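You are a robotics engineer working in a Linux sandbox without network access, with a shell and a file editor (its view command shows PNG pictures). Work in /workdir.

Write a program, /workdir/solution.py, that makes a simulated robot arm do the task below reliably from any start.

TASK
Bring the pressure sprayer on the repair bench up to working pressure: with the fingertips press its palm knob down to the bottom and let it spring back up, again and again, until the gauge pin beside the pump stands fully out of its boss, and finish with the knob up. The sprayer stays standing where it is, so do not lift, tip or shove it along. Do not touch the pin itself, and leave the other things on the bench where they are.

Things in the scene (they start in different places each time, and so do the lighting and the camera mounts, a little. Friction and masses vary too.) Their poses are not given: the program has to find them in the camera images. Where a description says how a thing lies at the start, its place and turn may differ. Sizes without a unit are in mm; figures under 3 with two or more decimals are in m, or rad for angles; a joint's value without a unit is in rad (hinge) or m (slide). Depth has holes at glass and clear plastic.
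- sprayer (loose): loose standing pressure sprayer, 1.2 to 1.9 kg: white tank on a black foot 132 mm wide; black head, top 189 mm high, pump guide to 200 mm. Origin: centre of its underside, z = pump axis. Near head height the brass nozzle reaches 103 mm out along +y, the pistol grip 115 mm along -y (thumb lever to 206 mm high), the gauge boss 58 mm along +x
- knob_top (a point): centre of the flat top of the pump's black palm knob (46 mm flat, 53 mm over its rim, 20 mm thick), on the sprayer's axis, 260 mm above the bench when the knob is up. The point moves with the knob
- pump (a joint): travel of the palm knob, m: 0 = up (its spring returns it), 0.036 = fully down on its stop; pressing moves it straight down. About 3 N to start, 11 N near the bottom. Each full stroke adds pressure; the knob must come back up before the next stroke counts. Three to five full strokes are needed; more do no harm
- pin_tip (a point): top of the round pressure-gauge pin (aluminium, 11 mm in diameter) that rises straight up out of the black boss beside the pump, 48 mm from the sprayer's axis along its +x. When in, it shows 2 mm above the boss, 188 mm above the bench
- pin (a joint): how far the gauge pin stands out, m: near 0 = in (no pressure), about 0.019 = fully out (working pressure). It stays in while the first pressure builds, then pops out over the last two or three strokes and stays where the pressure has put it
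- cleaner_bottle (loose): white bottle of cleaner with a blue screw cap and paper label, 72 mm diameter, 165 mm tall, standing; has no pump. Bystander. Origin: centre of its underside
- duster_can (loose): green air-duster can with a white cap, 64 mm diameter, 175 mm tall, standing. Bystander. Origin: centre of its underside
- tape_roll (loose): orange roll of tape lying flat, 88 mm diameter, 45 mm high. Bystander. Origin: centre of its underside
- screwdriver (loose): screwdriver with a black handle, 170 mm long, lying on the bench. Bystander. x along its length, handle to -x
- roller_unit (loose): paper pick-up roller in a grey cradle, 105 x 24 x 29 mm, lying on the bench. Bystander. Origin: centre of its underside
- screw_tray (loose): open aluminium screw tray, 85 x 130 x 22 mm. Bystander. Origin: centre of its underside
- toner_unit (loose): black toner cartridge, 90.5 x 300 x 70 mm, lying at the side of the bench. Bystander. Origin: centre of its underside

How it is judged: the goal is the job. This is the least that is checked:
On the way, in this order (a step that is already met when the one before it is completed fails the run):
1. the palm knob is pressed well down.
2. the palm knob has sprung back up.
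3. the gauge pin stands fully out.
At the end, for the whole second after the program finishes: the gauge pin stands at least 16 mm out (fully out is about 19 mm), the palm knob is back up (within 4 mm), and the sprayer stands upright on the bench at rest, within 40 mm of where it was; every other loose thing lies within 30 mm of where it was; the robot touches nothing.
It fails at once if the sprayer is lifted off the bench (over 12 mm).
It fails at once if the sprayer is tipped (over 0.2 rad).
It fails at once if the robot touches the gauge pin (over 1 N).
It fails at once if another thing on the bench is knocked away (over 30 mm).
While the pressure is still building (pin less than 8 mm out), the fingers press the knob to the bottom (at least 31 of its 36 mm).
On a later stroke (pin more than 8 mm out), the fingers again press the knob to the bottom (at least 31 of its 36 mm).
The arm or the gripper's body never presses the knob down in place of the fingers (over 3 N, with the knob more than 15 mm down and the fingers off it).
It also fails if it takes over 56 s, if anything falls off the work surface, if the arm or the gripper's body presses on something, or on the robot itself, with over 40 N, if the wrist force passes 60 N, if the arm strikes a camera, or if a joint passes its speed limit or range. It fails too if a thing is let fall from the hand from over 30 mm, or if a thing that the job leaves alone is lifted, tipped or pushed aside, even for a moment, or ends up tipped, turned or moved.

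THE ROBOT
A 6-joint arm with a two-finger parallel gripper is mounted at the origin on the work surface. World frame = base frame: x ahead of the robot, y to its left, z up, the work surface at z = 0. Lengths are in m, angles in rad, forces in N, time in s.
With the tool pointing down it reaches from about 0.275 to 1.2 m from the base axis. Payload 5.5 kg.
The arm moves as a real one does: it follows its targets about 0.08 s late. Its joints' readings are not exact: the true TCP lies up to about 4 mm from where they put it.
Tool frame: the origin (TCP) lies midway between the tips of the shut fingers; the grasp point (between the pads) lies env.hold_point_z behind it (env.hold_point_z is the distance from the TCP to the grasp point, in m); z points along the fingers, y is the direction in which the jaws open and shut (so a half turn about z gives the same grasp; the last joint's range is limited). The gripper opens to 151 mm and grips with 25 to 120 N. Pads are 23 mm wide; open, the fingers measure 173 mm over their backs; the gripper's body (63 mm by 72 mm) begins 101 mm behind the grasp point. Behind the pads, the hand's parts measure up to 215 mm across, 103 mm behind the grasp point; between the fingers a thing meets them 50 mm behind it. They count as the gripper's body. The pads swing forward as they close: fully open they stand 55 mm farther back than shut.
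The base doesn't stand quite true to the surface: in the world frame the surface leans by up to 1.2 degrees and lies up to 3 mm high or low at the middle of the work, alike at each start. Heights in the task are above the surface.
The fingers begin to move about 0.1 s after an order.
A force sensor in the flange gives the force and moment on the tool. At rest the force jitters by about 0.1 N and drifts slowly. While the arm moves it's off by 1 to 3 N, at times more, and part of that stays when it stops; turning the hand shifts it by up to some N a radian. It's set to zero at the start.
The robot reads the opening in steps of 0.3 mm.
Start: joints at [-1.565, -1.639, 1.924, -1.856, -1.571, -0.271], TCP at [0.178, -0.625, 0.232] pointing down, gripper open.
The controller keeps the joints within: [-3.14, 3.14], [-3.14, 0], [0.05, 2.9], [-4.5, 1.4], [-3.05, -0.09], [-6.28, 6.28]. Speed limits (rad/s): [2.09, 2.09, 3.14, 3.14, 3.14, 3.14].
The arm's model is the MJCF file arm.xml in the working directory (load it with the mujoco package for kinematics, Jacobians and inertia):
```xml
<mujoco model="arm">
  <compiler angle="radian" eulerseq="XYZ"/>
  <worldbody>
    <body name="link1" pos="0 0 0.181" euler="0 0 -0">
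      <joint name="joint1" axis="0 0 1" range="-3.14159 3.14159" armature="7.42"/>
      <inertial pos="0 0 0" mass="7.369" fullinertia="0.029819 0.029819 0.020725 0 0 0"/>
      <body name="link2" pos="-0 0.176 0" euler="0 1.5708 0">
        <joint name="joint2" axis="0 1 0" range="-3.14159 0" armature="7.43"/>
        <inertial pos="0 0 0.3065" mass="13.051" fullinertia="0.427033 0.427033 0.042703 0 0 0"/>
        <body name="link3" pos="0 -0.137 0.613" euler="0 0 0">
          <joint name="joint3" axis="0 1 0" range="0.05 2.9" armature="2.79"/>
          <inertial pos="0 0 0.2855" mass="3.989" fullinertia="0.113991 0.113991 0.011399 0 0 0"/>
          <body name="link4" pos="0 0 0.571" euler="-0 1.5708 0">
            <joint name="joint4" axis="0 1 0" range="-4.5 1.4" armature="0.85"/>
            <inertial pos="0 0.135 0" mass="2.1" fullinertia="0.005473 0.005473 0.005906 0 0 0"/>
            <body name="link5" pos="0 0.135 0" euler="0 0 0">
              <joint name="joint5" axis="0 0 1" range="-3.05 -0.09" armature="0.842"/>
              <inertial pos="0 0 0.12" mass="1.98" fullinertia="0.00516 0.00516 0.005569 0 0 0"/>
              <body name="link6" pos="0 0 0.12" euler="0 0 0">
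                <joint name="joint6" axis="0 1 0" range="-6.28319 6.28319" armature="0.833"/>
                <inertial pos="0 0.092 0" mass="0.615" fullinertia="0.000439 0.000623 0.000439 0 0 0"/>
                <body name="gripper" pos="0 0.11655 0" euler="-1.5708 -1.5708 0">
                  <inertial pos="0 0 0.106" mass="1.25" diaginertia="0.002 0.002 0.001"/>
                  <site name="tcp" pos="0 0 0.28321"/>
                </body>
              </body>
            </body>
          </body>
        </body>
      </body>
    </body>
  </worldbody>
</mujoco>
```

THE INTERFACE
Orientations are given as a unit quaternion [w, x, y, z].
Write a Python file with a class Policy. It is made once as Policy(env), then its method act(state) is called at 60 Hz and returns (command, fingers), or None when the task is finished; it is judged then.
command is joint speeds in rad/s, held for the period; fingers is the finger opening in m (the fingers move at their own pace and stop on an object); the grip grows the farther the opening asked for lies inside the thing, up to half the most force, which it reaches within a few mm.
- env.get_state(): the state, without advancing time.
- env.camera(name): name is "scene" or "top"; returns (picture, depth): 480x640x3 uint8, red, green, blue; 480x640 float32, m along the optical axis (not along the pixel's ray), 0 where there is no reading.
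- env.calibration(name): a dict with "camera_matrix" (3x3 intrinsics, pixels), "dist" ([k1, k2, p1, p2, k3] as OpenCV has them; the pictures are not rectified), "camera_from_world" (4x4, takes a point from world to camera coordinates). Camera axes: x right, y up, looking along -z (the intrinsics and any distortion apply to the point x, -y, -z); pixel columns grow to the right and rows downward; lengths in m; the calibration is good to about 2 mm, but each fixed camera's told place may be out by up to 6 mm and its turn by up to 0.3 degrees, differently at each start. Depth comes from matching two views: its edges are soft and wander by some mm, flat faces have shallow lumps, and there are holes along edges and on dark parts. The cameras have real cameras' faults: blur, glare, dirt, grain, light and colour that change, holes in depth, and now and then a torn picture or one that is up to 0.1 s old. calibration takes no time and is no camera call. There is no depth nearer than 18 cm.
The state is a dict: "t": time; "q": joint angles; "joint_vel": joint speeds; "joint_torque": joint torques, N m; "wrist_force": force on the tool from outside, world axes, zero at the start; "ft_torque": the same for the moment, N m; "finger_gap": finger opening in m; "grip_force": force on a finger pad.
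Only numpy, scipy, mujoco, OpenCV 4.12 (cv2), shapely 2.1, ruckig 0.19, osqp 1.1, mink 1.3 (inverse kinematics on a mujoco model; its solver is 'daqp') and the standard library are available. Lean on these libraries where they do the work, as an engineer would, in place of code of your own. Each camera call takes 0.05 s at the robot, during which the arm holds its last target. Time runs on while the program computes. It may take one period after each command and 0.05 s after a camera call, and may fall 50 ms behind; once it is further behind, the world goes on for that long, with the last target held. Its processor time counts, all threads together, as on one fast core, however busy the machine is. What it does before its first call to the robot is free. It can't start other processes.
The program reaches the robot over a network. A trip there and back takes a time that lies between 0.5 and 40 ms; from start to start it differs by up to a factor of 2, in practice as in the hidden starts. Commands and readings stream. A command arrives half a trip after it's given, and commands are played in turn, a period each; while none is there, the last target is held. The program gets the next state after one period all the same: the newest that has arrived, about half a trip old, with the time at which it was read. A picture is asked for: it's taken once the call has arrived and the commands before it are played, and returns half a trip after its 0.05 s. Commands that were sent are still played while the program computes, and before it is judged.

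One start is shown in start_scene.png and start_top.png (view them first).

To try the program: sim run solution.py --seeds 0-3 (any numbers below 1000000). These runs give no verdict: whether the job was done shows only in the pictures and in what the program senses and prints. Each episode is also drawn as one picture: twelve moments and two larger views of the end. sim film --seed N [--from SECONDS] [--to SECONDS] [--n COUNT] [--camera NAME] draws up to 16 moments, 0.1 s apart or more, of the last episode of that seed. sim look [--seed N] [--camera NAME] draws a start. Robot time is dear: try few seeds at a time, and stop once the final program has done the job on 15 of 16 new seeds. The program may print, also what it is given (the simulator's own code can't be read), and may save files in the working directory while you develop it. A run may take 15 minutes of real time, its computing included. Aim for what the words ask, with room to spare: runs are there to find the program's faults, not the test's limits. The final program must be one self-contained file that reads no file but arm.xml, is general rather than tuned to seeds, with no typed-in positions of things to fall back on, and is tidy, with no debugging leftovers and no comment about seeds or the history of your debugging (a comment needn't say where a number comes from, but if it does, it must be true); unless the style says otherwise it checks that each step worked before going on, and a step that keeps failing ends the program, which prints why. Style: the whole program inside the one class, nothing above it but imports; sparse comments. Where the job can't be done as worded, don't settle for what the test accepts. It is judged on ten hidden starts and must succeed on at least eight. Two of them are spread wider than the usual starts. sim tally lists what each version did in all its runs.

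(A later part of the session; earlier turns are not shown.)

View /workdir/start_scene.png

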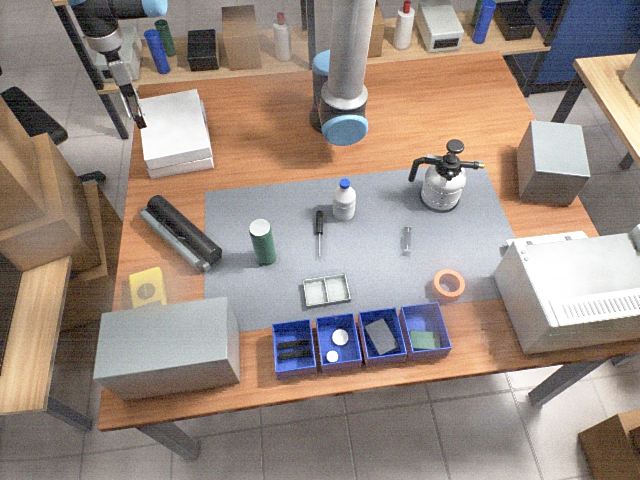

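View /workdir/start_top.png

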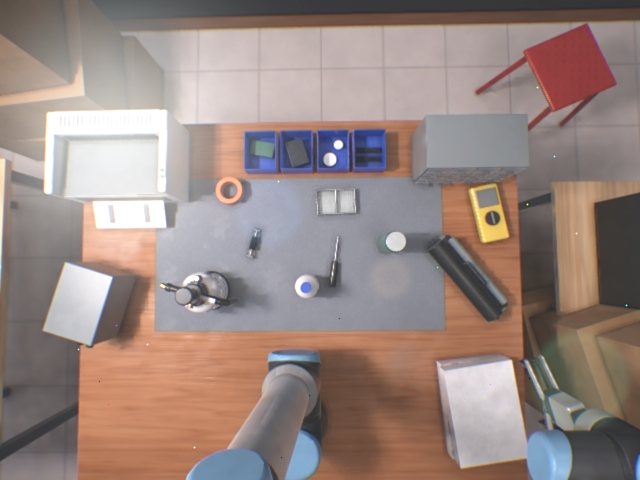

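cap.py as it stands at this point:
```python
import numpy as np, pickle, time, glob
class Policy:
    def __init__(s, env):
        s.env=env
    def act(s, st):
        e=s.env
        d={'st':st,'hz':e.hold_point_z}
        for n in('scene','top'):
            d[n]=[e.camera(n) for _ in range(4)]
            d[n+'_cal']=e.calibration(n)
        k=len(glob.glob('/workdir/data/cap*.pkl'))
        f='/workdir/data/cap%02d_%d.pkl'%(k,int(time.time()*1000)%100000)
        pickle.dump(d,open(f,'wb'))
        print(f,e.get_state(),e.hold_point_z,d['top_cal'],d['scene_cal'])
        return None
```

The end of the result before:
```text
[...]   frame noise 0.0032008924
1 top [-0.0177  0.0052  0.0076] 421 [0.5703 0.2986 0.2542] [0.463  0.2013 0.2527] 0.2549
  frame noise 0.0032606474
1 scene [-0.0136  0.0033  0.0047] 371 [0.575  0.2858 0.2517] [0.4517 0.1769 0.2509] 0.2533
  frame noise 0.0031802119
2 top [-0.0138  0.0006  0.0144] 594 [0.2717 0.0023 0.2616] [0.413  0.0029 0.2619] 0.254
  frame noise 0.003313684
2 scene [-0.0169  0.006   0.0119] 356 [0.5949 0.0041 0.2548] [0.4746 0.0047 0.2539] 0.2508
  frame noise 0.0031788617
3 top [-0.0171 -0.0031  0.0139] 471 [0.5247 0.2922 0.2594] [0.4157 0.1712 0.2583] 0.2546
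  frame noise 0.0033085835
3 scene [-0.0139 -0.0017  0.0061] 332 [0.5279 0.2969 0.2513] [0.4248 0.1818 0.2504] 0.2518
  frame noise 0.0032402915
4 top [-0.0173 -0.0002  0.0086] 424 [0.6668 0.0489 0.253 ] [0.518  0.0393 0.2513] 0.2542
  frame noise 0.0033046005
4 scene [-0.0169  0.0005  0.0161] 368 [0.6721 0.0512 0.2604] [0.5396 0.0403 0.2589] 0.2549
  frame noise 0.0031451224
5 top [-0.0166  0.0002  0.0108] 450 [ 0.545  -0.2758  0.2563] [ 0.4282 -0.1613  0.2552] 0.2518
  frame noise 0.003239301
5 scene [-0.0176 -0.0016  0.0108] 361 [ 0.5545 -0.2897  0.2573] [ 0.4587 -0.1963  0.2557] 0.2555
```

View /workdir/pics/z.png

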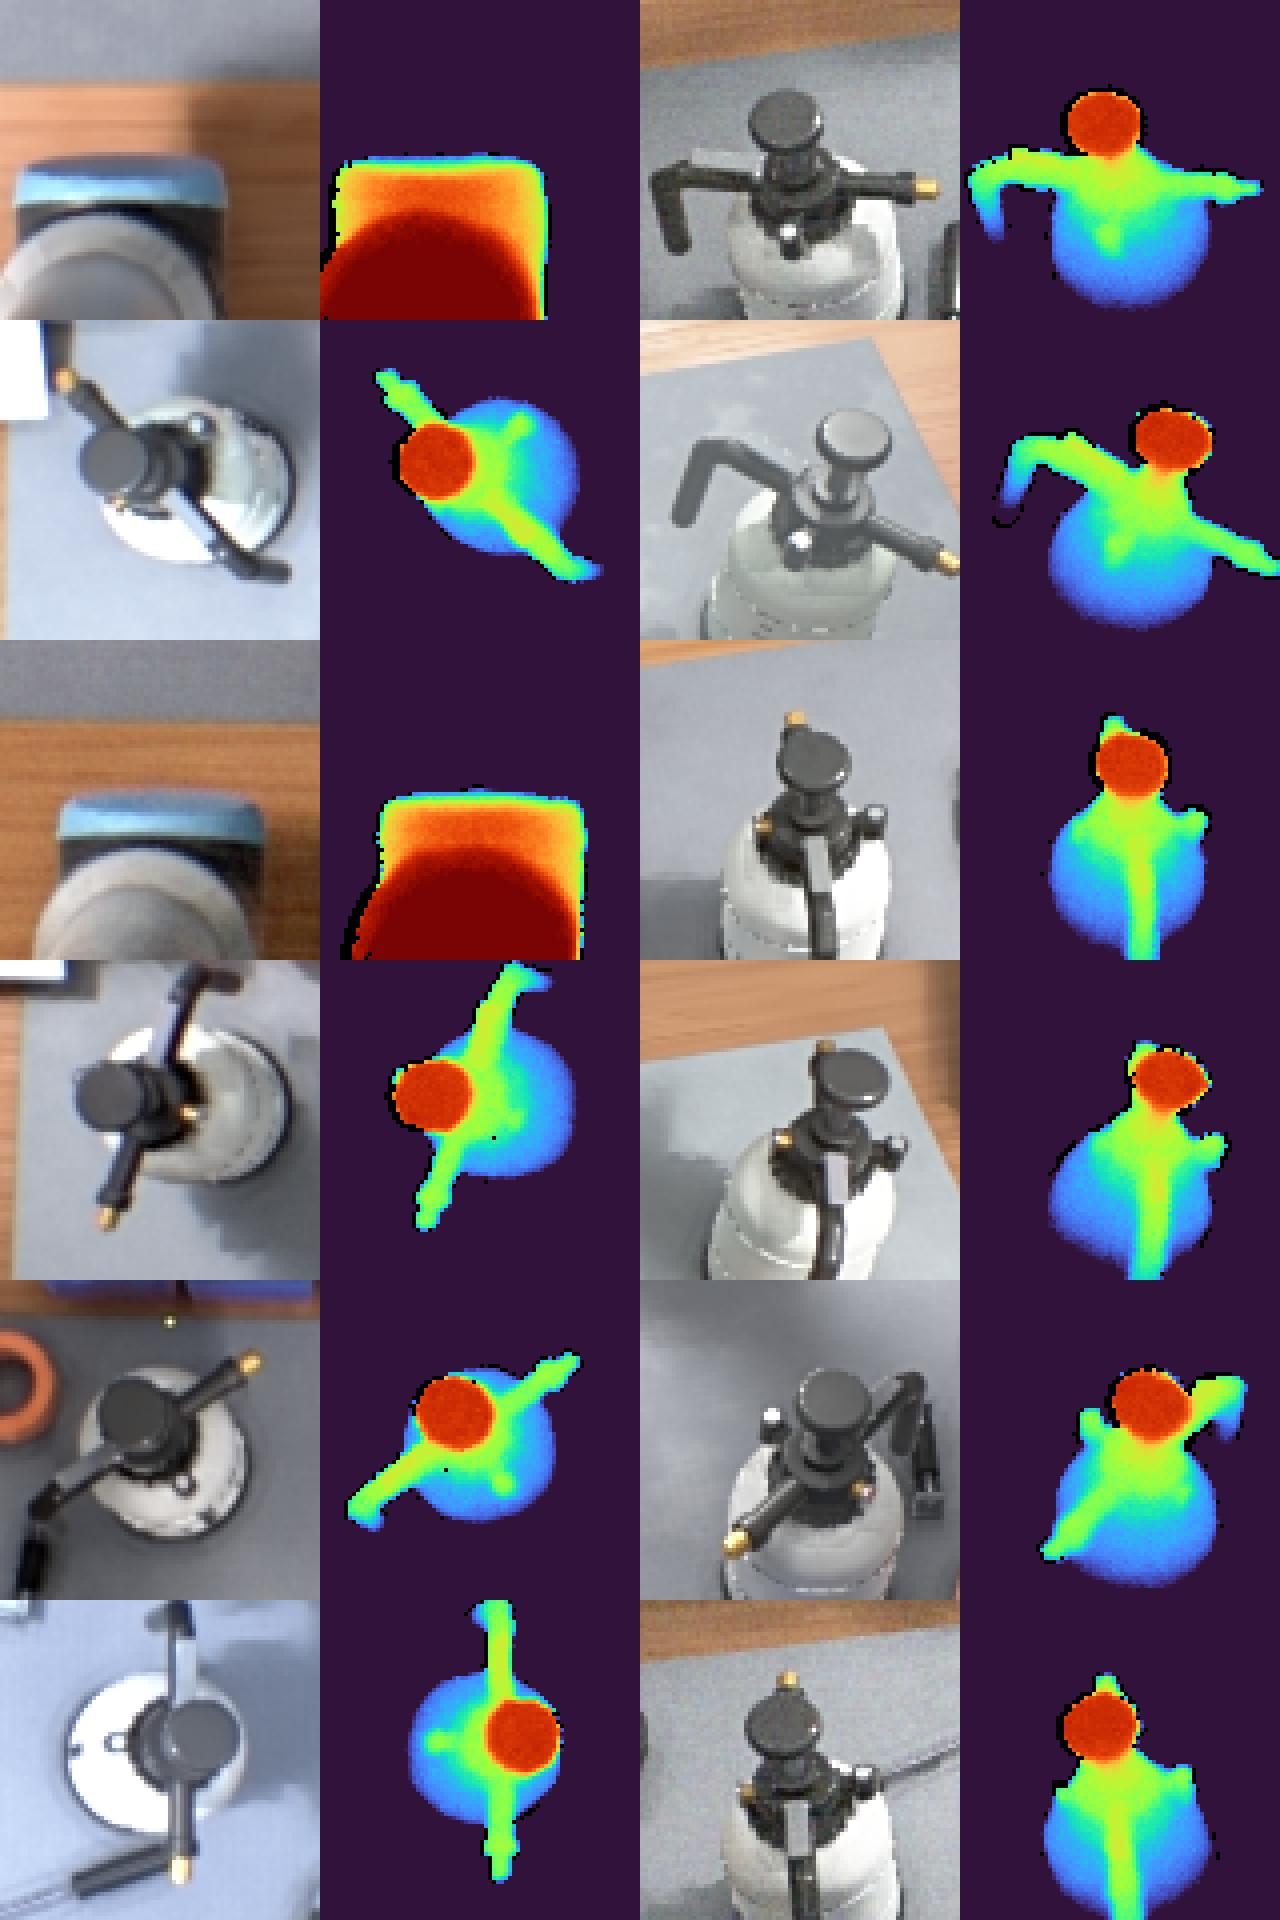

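```bash
cd /workdir; cat > solution.py <<'E'
import cv2
import mujoco
import numpy as np
from ruckig import InputParameter, Ruckig, Trajectory
from scipy.spatial.transform import Rotation


class Policy:
    DT = 1 / 60
    CAMERAS = ("top", "scene")
    KNOB_TOP, KNOB_RADIUS, TRAVEL = 0.260, 0.0265, 0.036
    TRANSIT_HEIGHT = 0.36
    TOUCH_FORCE, STOP_FORCE, FORCE_LIMIT = 2.5, 17.0, 40.0

    class Failure(Exception):
        pass

    def __init__(self, env):
        self.env = env
        self.model = mujoco.MjModel.from_xml_path("arm.xml")
        self.data = mujoco.MjData(self.model)
        self.calibration = {name: env.calibration(name) for name in self.CAMERAS}
        self.rays = {name: self.pixel_rays(cal) for name, cal in self.calibration.items()}
        self.state = self.target = None
        self.steps = self.job()

    def act(self, state):
        self.state = state
        if self.target is None:
            self.target = np.array(state["q"])
        try:
            target = next(self.steps)
        except StopIteration:
            return None
        speeds = (target - self.target) / self.DT
        self.target = target
        return speeds, 0.0

    # Vision

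    @staticmethod
    def pixel_rays(cal):
        pixels = np.mgrid[:480, :640][::-1].reshape(2, -1).T.astype(np.float32)
        x, y = cv2.undistortPoints(pixels[:, None], cal["camera_matrix"], cal["dist"])[:, 0].T
        pose = np.linalg.inv(cal["camera_from_world"])
        rays = np.c_[x, -y, -np.ones_like(x)] @ pose[:3, :3].T
        return pose[:3, 3], rays.reshape(480, 640, 3)

    def look(self, name, frames=5):
        shots = [self.env.camera(name) for _ in range(frames)]
        depths = np.sort([depth for _, depth in shots], axis=0)
        holes = (depths == 0).sum(0)
        middle = np.minimum((frames + holes) // 2, frames - 1)
        depth = np.take_along_axis(depths, middle[None], 0)[0]
        origin, rays = self.rays[name]
        points = origin + rays * depth[..., None]
        points[holes > frames // 2] = np.nan
        return points

    def bench_plane(self, points):
        p = points[::4, ::4].reshape(-1, 3)
        p = p[(p[:, 0] > 0.2) & (p[:, 0] < 0.8) & (abs(p[:, 1]) < 0.5)]
        rows, plane = np.c_[p[:, :2], np.ones(len(p))], np.zeros(3)
        for band in (0.03, 0.012, 0.007):
            near = abs(p[:, 2] - rows @ plane) < band
            plane = np.linalg.lstsq(rows[near], p[near, 2], rcond=None)[0]
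        return plane

    def find_knob(self, points, plane):
        height = points[..., 2] - points[..., :2] @ plane[:2] - plane[2]
        level = abs(height - self.KNOB_TOP + 0.004) < 0.016
        count, labels, stats, _ = cv2.connectedComponentsWithStats(level.astype(np.uint8))
        for i in range(1, count):
            if not 60 < stats[i, cv2.CC_STAT_AREA] < 700:
                continue
            top = points[labels == i]
            centre, radius = cv2.minEnclosingCircle(top[:, :2].astype(np.float32))
            if not 0.018 < radius < 0.036:
                continue
            around = height[np.linalg.norm(points[..., :2] - centre, axis=-1) < 0.065]
            if np.mean(around > 0.285) < 0.02 and np.mean((around > 0.08) & (around < 0.21)) > 0.3:
                return np.r_[top[:, :2].mean(0), np.median(top[:, 2])]

    # Motion

    def pose(self, q):
        self.data.qpos[:] = q
        mujoco.mj_kinematics(self.model, self.data)
        site = self.data.site("tcp")
        return site.xpos.copy(), site.xmat.reshape(3, 3).copy()

    def solve(self, position, rotation, q):
        jacobian = np.zeros((6, 6))
        for _ in range(60):
            p, r = self.pose(q)
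            error = np.r_[position - p, Rotation.from_matrix(rotation @ r.T).as_rotvec()]
            if abs(error).max() < 1e-6:
                return q
            mujoco.mj_comPos(self.model, self.data)
            mujoco.mj_jacSite(self.model, self.data, jacobian[:3], jacobian[3:], 0)
            step = np.linalg.solve(jacobian, error)
            q = q + step / max(1.0, abs(step).max() / 0.3)
        raise self.Failure("out of reach")

    def wait(self, seconds):
        for _ in range(round(seconds / self.DT)):
            yield self.target

    def move(self, goal):
        request, path = InputParameter(6), Trajectory(6)
        request.current_position, request.target_position = self.target.tolist(), goal.tolist()
        request.max_velocity, request.max_acceleration, request.max_jerk = [1.3] * 6, [2.5] * 6, [12.0] * 6
        Ruckig(6).calculate(request, path)
        for t in np.arange(self.DT, path.duration + self.DT, self.DT):
            yield np.array(path.at_time(min(t, path.duration))[0])

    def height(self, q):
        return (self.pose(q)[0] - self.knob) @ self.up

    def slide(self, height):
        return self.solve(self.knob + height * self.up, self.rotation, self.target)

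    def push(self):
        return (self.state["wrist_force"] - self.zero) @ self.up

    def tare(self):
        readings = []
        for target in self.wait(0.15):
            readings.append(self.state["wrist_force"])
            yield target
        self.zero = np.mean(readings, axis=0)

    def stroke(self):
        yield from self.wait(0.2)
        yield from self.tare()
        goal, speed = self.height(self.target), 0.0
        while self.push() < self.STOP_FORCE and goal > -0.055:
            wanted = 0.04 if goal > self.slow else 0.008
            speed += np.clip(wanted - speed, -0.005, 0.005)
            goal -= speed * self.DT
            yield self.slide(goal)
        yield from self.wait(0.3)
        bottom = self.height(self.state["q"])
        print("bottom", bottom, self.push())
        self.slow = bottom + 0.004
        yield from self.move(self.slide(bottom + self.TRAVEL + 0.008))

    def job(self):
        yield self.target
        knobs = []
        for name in self.CAMERAS:
            points = self.look(name)
            plane = self.bench_plane(points)
            knobs.append(self.find_knob(points, plane))
        print(knobs)
        self.knob = np.mean([k for k in knobs if k is not None], 0) + [0, 0, 0.004]
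        self.up = np.r_[-plane[:2], 1.0]
        self.up /= np.linalg.norm(self.up)
        self.slow = -0.022
        start, rotation = self.pose(self.target)
        park = self.solve(np.r_[start[:2], self.TRANSIT_HEIGHT], rotation, self.target)
        turn = np.arctan2(self.knob[1], self.knob[0]) - np.arctan2(start[1], start[0])
        self.rotation = Rotation.from_rotvec([0, 0, turn]).as_matrix() @ rotation
        above = self.solve(self.knob + 0.08 * self.up, self.rotation, park + [turn, 0, 0, 0, 0, 0])
        yield from self.move(park)
        yield from self.move(above)
        yield from self.move(self.slide(0.02))
        for k in range(6):
            yield from self.stroke()
            if k in (0,1,2,3,5):
                here = self.target
                yield from self.move(self.slide(0.05))
                yield from self.move(self.target + [-0.8, 0, 0, 0, 0, 0])
                yield from self.wait(0.1)
                for name in self.CAMERAS:
                    self.look(name)
                if k < 5:
                    yield from self.move(self.target + [0.8, 0, 0, 0, 0, 0])
                    yield from self.move(here)
E
cat > mkdev.py <<'E'
src=open('solution.py').read().replace('class Policy:','class Base:')
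src+='''

import pickle, time
class Env:
    def __init__(s,env): s.e=env; s.shots=[]; s.t=0
    def calibration(s,n): return s.e.calibration(n)
    def get_state(s): return s.e.get_state()
    def camera(s,n):
        r=s.e.camera(n); s.shots.append((s.t,n,r)); return r
class Policy(Base):
    def __init__(s,env):
        super().__init__(Env(env)); s.log=[]
    def act(s,st):
        s.env.t=st['t']
        r=super().act(st)
        s.log.append((st,s.target))
        if r is None:
            f='/workdir/data/run_%d.pkl'%(int(time.time()*1000)%10**8)
            pickle.dump(dict(log=s.log,shots=s.env.shots,cal=s.calibration,knob=getattr(s,'knob',None),up=getattr(s,'up',None)),open(f,'wb')); print('FILE',f)
        return r
'''
open('dev.py','w').write(src)
E
cat > rundev.sh <<'E'
python3 mkdev.py; sim run dev.py --seeds $1 | tee out.txt
awk '/^seed/{s=$2; sub(":","",s)} /FILE/{system("mv " $2 " data/r" s ".pkl")}' out.txt
E
time bash rundev.sh 0-1; ls pics data
```

```text
seed 0: stopped at 43.68 s: the program stopped with an error, or used up its computing time (43.68 s, 0.06 s of it while the program computed)
  peaks (forces smoothed over 0.04 s; joint_speed as a share of its limit): {'wrist_N': 23.01, 'joint_speed': 0.57}
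  printed:
    Traceback (most recent call last):
      File "/workdir/dev.py", line 198, in act
        pickle.dump(dict(log=s.log,shots=s.env.shots,cal=s.calibration,knob=getattr(s,'knob',None),up=getattr(s,'up',None)),open(f,'wb')); print('FILE',f)
        ~~~~~~~~~~~^^^^^^^^^^^^^^^^^^^^^^^^^^^^^^^^^^^^^^^^^^^^^^^^^^^^^^^^^^^^^^^^^^^^^^^^^^^^^^^^^^^^^^^^^^^^^^^^^^^^^^^^^^^^^^^^^^^^^^
    OSError: [Errno 27] File too large
    [array([ 0.55763513, -0.27735727,  0.2634458 ]), array([ 0.55393377, -0.2809696 ,  0.2668375 ])]
    bottom -0.04475830548809859 20.77406993125704
    bottom -0.04473385186210506 20.037709882689654
    bottom -0.044725897465349544 20.340030058367688
    bottom -0.04469892581218947 19.796512538732888
    bottom -0.044748786442471954 20.898968487765682
    bottom -0.04472571582374461 20.13636107020009
seed 1: stopped at 42.98 s: the program stopped with an error, or used up its computing time (42.98 s, 0.07 s of it while the program computed)
  peaks (forces smoothed over 0.04 s; joint_speed as a share of its limit): {'wrist_N': 21.63, 'joint_speed': 0.62}
  printed:
    Traceback (most recent call last):
      File "/workdir/dev.py", line 198, in act
        pickle.dump(dict(log=s.log,shots=s.env.shots,cal=s.calibration,knob=getattr(s,'knob',None),up=getattr(s,'up',None)),open(f,'wb')); print('FILE',f)
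        ~~~~~~~~~~~^^^^^^^^^^^^^^^^^^^^^^^^^^^^^^^^^^^^^^^^^^^^^^^^^^^^^^^^^^^^^^^^^^^^^^^^^^^^^^^^^^^^^^^^^^^^^^^^^^^^^^^^^^^^^^^^^^^^^^
    OSError: [Errno 27] File too large
    [array([0.58231895, 0.31013573, 0.25658854]), array([0.5901273 , 0.30135523, 0.25556718])]
    bottom -0.0362018389169265 18.85250301535407
    bottom -0.03624199437546261 18.962839302881356
    bottom -0.036241664933507556 20.03670259899591
    bottom -0.036237550953330186 18.918852289500865
    bottom -0.03622066345901757 18.764374597707764
    bottom -0.036225342058114646 20.178286041128917
seed 0 drawn, picture: /workdir/pics/film_8_0.png
seed 1 drawn, picture: /workdir/pics/film_8_1.png
2 run
data:
run_18241607.pkl
run_18244576.pkl
s0.pkl
s1.pkl
s2.pkl
s3.pkl
s4.pkl
s5.pkl

pics:
film_8_0.png
film_8_1.png
scene.png
scene_h.png
top.png
top_h.png
z.png
sh: -c: line 1: syntax error near unexpected token `('
sh: -c: line 1: `mv print('FILE',f) data/r0.pkl'
sh: -c: line 1: syntax error near unexpected token `('
sh: -c: line 1: `mv print('FILE',f) data/r1.pkl'

real	3m6.893s
user	0m0.098s
sys	0m0.045s
```

```bash
cd /workdir; ls -l data; cat > salv.py <<'E'
import pickle,sys,numpy as np
for s,f in enumerate(['data/run_18241607.pkl','data/run_18244576.pkl']):
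    u=pickle._Unpickler(open(f,'rb'))
    try:u.load()
    except Exception as e: print(repr(e))
    st=u.metastack+[u.stack]
    for m in st: print(len(m),[type(x).__name__ for x in m[:6]])
    log=st[1][1]; shots=[x for x in st[2] if isinstance(x,tuple) and len(x)==3]
    print(len(log),len(shots),shots[-1][:2])
    pickle.dump(dict(log=log,shots=shots),open(f'data/sal{s}.pkl','wb'))
E
python3 salv.py
```

View /workdir/pics/film_8_0.png

```text
total 231896
-rw-r--r-- 1 agent agent 67108864 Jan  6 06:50 run_18241607.pkl
-rw-r--r-- 1 agent agent 67108864 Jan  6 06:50 run_18244576.pkl
-rw-r--r-- 1 agent agent 17205408 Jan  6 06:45 s0.pkl
-rw-r--r-- 1 agent agent 17205408 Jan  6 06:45 s1.pkl
-rw-r--r-- 1 agent agent 17205408 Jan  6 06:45 s2.pkl
-rw-r--r-- 1 agent agent 17205408 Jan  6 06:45 s3.pkl
-rw-r--r-- 1 agent agent 17205408 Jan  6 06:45 s4.pkl
-rw-r--r-- 1 agent agent 17205408 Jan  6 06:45 s5.pkl
EOFError()
1 ['dict']
4 ['str', 'list', 'str', 'list']
34 ['tuple', 'tuple', 'tuple', 'tuple', 'tuple', 'tuple']
5 ['int', 'tuple', 'Float32DType', 'bool', 'bytes']
2393 30 (17.7167, 'scene')
EOFError()
1 ['dict']
4 ['str', 'list', 'str', 'list']
34 ['tuple', 'tuple', 'tuple', 'tuple', 'tuple', 'tuple']
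5 ['int', 'tuple', 'Float32DType', 'bool', 'bytes']
2435 30 (18.175, 'scene')
```

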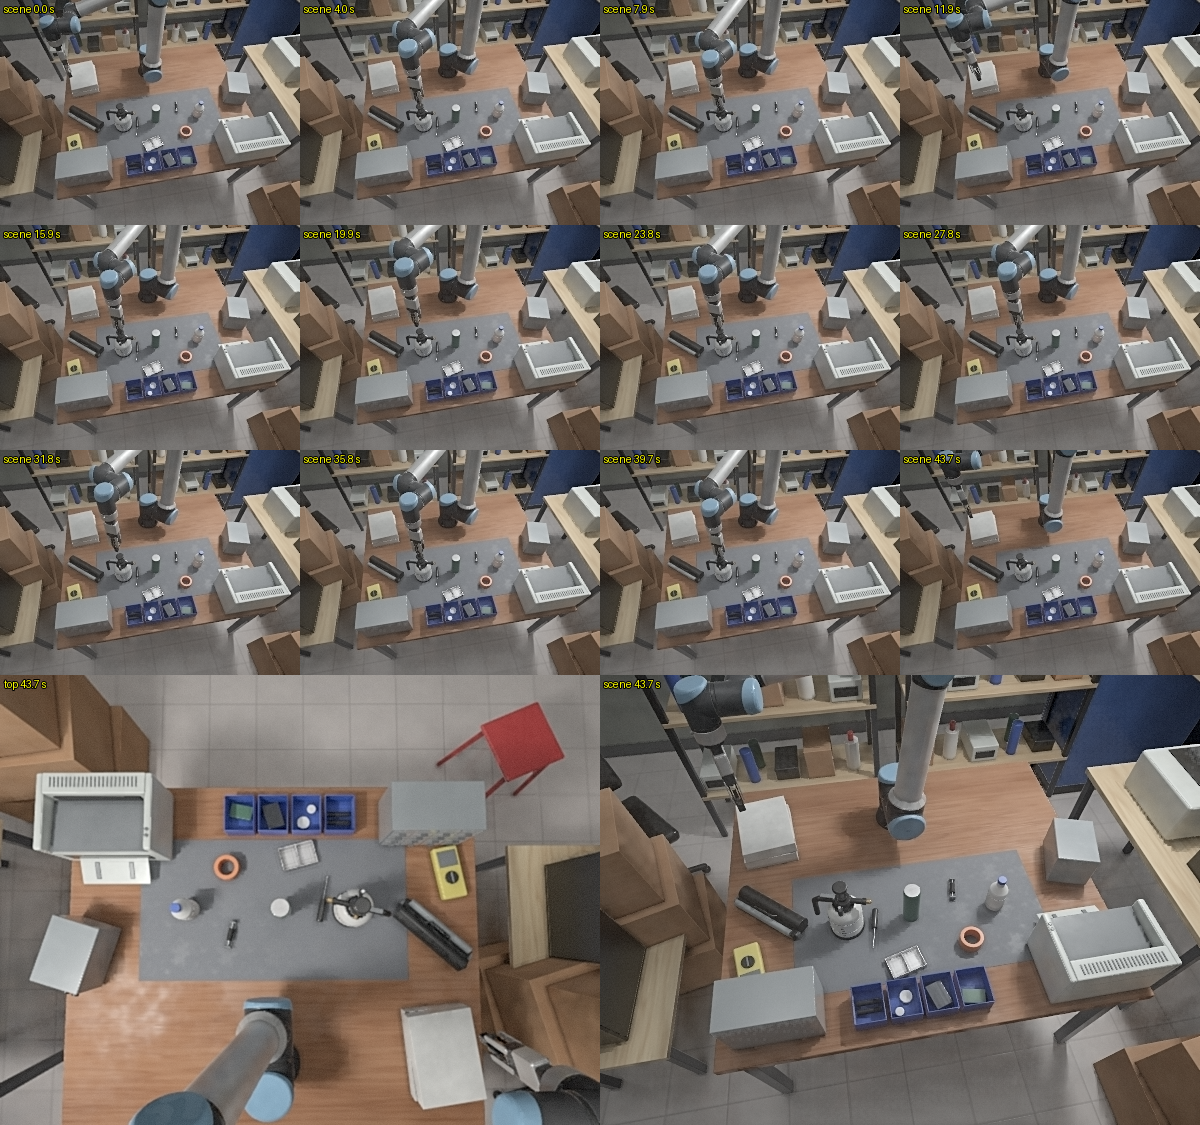

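```bash
cd /workdir; rm data/run_*; cat > fp.py <<'E'
import pickle,numpy as np,mujoco,cv2,sys
m=mujoco.MjModel.from_xml_path('arm.xml');d=mujoco.MjData(m)
def fk(q):
    d.qpos[:]=q;mujoco.mj_kinematics(m,d);return d.site('tcp').xpos.copy()
out=[]
for f in sys.argv[1:]:
    L=pickle.load(open(f,'rb'))['log']
    z=np.array([fk(s['q'])[2] for s,_ in L]);zt=np.array([fk(t)[2] for _,t in L]);F=np.array([s['wrist_force'] for s,_ in L]);t=np.array([s['t'] for s,_ in L])
    z0=z[t>3].min()
    im=np.full((500,1600,3),255,np.uint8)
    for g in range(0,26,5): cv2.line(im,(0,450-g*17),(1600,450-g*17),(220,220,220))
    for g in range(0,60,5): cv2.line(im,(20+g*10,0),(20+g*10,500),(220,220,220))
    k=(t>3)&(z<z0+.058)
    cv2.polylines(im,[np.c_[20+(z[k]-z0)*1e4,450-F[k,2]*17].astype(np.int32)],False,(255,0,0))
    for i,c in enumerate([(0,0,255),(0,160,0),(255,0,0)]): cv2.polylines(im,[np.c_[620+t*22,450-F[:,i]*17].astype(np.int32)],False,c)
    out.append(im)
    if len(out)==1 and 0:
        i=np.argmax(F[:,2]>15)
        for j in range(i-20,i+50,2): print(t[j],round((z[j]-z0)*1e3,2),round((zt[j]-z0)*1e3,2),F[j].round(1),L[j][0]['finger_gap'],L[j][0]['ft_torque'].round(2))
cv2.imwrite('pics/f.png',np.vstack(out))
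E
sed 's/ and 0:/:/' fp.py > fp1.py; python3 fp1.py data/sal0.pkl data/sal1.pkl
```

View /workdir/pics/f.png

```text
7.075 2.68 1.31 [-4.9  5.3 11.2] 0.0 [-0.85  2.35  0.12]
7.1083 2.42 1.04 [-5.2  5.8 11.2] 0.0 [-0.85  2.36  0.12]
7.1417 2.18 0.78 [-5.3  5.4 11.2] 0.0 [-0.87  2.37  0.12]
7.175 1.92 0.51 [-5.6  5.5 10.9] 0.0 [-0.86  2.37  0.12]
7.2083 1.64 0.24 [-5.7  4.9 11.1] 0.0 [-0.86  2.38  0.12]
7.2417 1.38 -0.02 [-5.5  5.1 10.8] 0.0 [-0.88  2.39  0.13]
7.275 1.12 -0.29 [-5.4  4.8 11. ] 0.0 [-0.87  2.41  0.13]
7.3083 0.85 -0.56 [-5.9  5.3 11.7] 0.0 [-0.87  2.41  0.13]
7.3417 0.59 -0.82 [-5.8  5.5 11.5] 0.0 [-0.89  2.42  0.14]
7.375 0.31 -1.09 [-5.7  5.  11.7] 0.0 [-0.89  2.41  0.13]
7.4083 0.08 -1.22 [-7.4  4.3 17.1] 0.0 [-1.08  3.08  0.13]
7.4417 0.04 -1.22 [-8.2  4.8 19.1] 0.0 [-1.08  3.26  0.13]
7.475 0.02 -1.22 [-8.4  4.9 19.8] 0.0 [-1.1   3.41  0.13]
7.5083 0.04 -1.22 [-8.6  4.7 19.5] 0.0 [-1.1   3.41  0.13]
7.5417 0.04 -1.22 [-8.5  4.8 19.1] 0.0 [-1.09  3.4   0.14]
7.575 0.07 -1.22 [-8.3  4.8 19. ] 0.0 [-1.11  3.39  0.13]
7.6083 0.07 -1.22 [-8.4  5.  18.9] 0.0 [-1.11  3.39  0.14]
7.6417 0.08 -1.22 [-8.4  4.8 18.9] 0.0 [-1.11  3.37  0.13]
7.675 0.08 -1.22 [-8.4  4.9 18.8] 0.0 [-1.1   3.38  0.14]
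7.7083 0.08 -1.21 [-8.2  5.  18.9] 0.0 [-1.11  3.37  0.12]
7.7417 0.09 -0.93 [-8.2  4.9 19. ] 0.0 [-1.1   3.36  0.14]
7.775 0.09 0.1 [-8.   5.  18.2] 0.0 [-1.07  3.3   0.13]
7.8083 0.21 1.99 [-6.7  5.5 13.3] 0.0 [-0.91  2.78  0.14]
7.8417 0.52 4.71 [-6.3  6.1  8.5] 0.0 [-0.85  2.46  0.13]
7.875 1.48 8.04 [-4.9  5.8  5.6] 0.0 [-0.77  2.21  0.13]
7.9083 3.29 11.7 [-5.7  5.4  5.7] 0.0 [-0.75  2.24  0.14]
7.9417 5.89 15.46 [-4.1  5.3  6.5] 0.0 [-0.71  2.2   0.14]
7.975 9.11 19.17 [-4.1  6.4  5.6] 0.0 [-0.67  2.1   0.14]
8.0083 12.68 22.86 [-4.9  6.8  5.3] 0.0 [-0.65  1.98  0.12]
8.0417 16.41 26.57 [-5.1  6.   4.2] 0.0 [-0.67  1.87  0.12]
8.075 20.14 30.36 [-4.5  7.2  4.5] 0.0 [-0.73  1.69  0.16]
8.1083 23.85 34.09 [0.4 7.1 3. ] 0.0 [-0.32  0.06  0.12]
8.1417 27.72 37.53 [2.6 8.1 3.5] 0.0 [-0.09 -0.62  0.14]
8.175 31.62 40.41 [2.2 7.2 2.9] 0.0 [-0.08 -0.62  0.12]
8.2083 35.22 42.48 [1.1 8.4 1. ] 0.0 [-0.17 -0.23  0.14]
```

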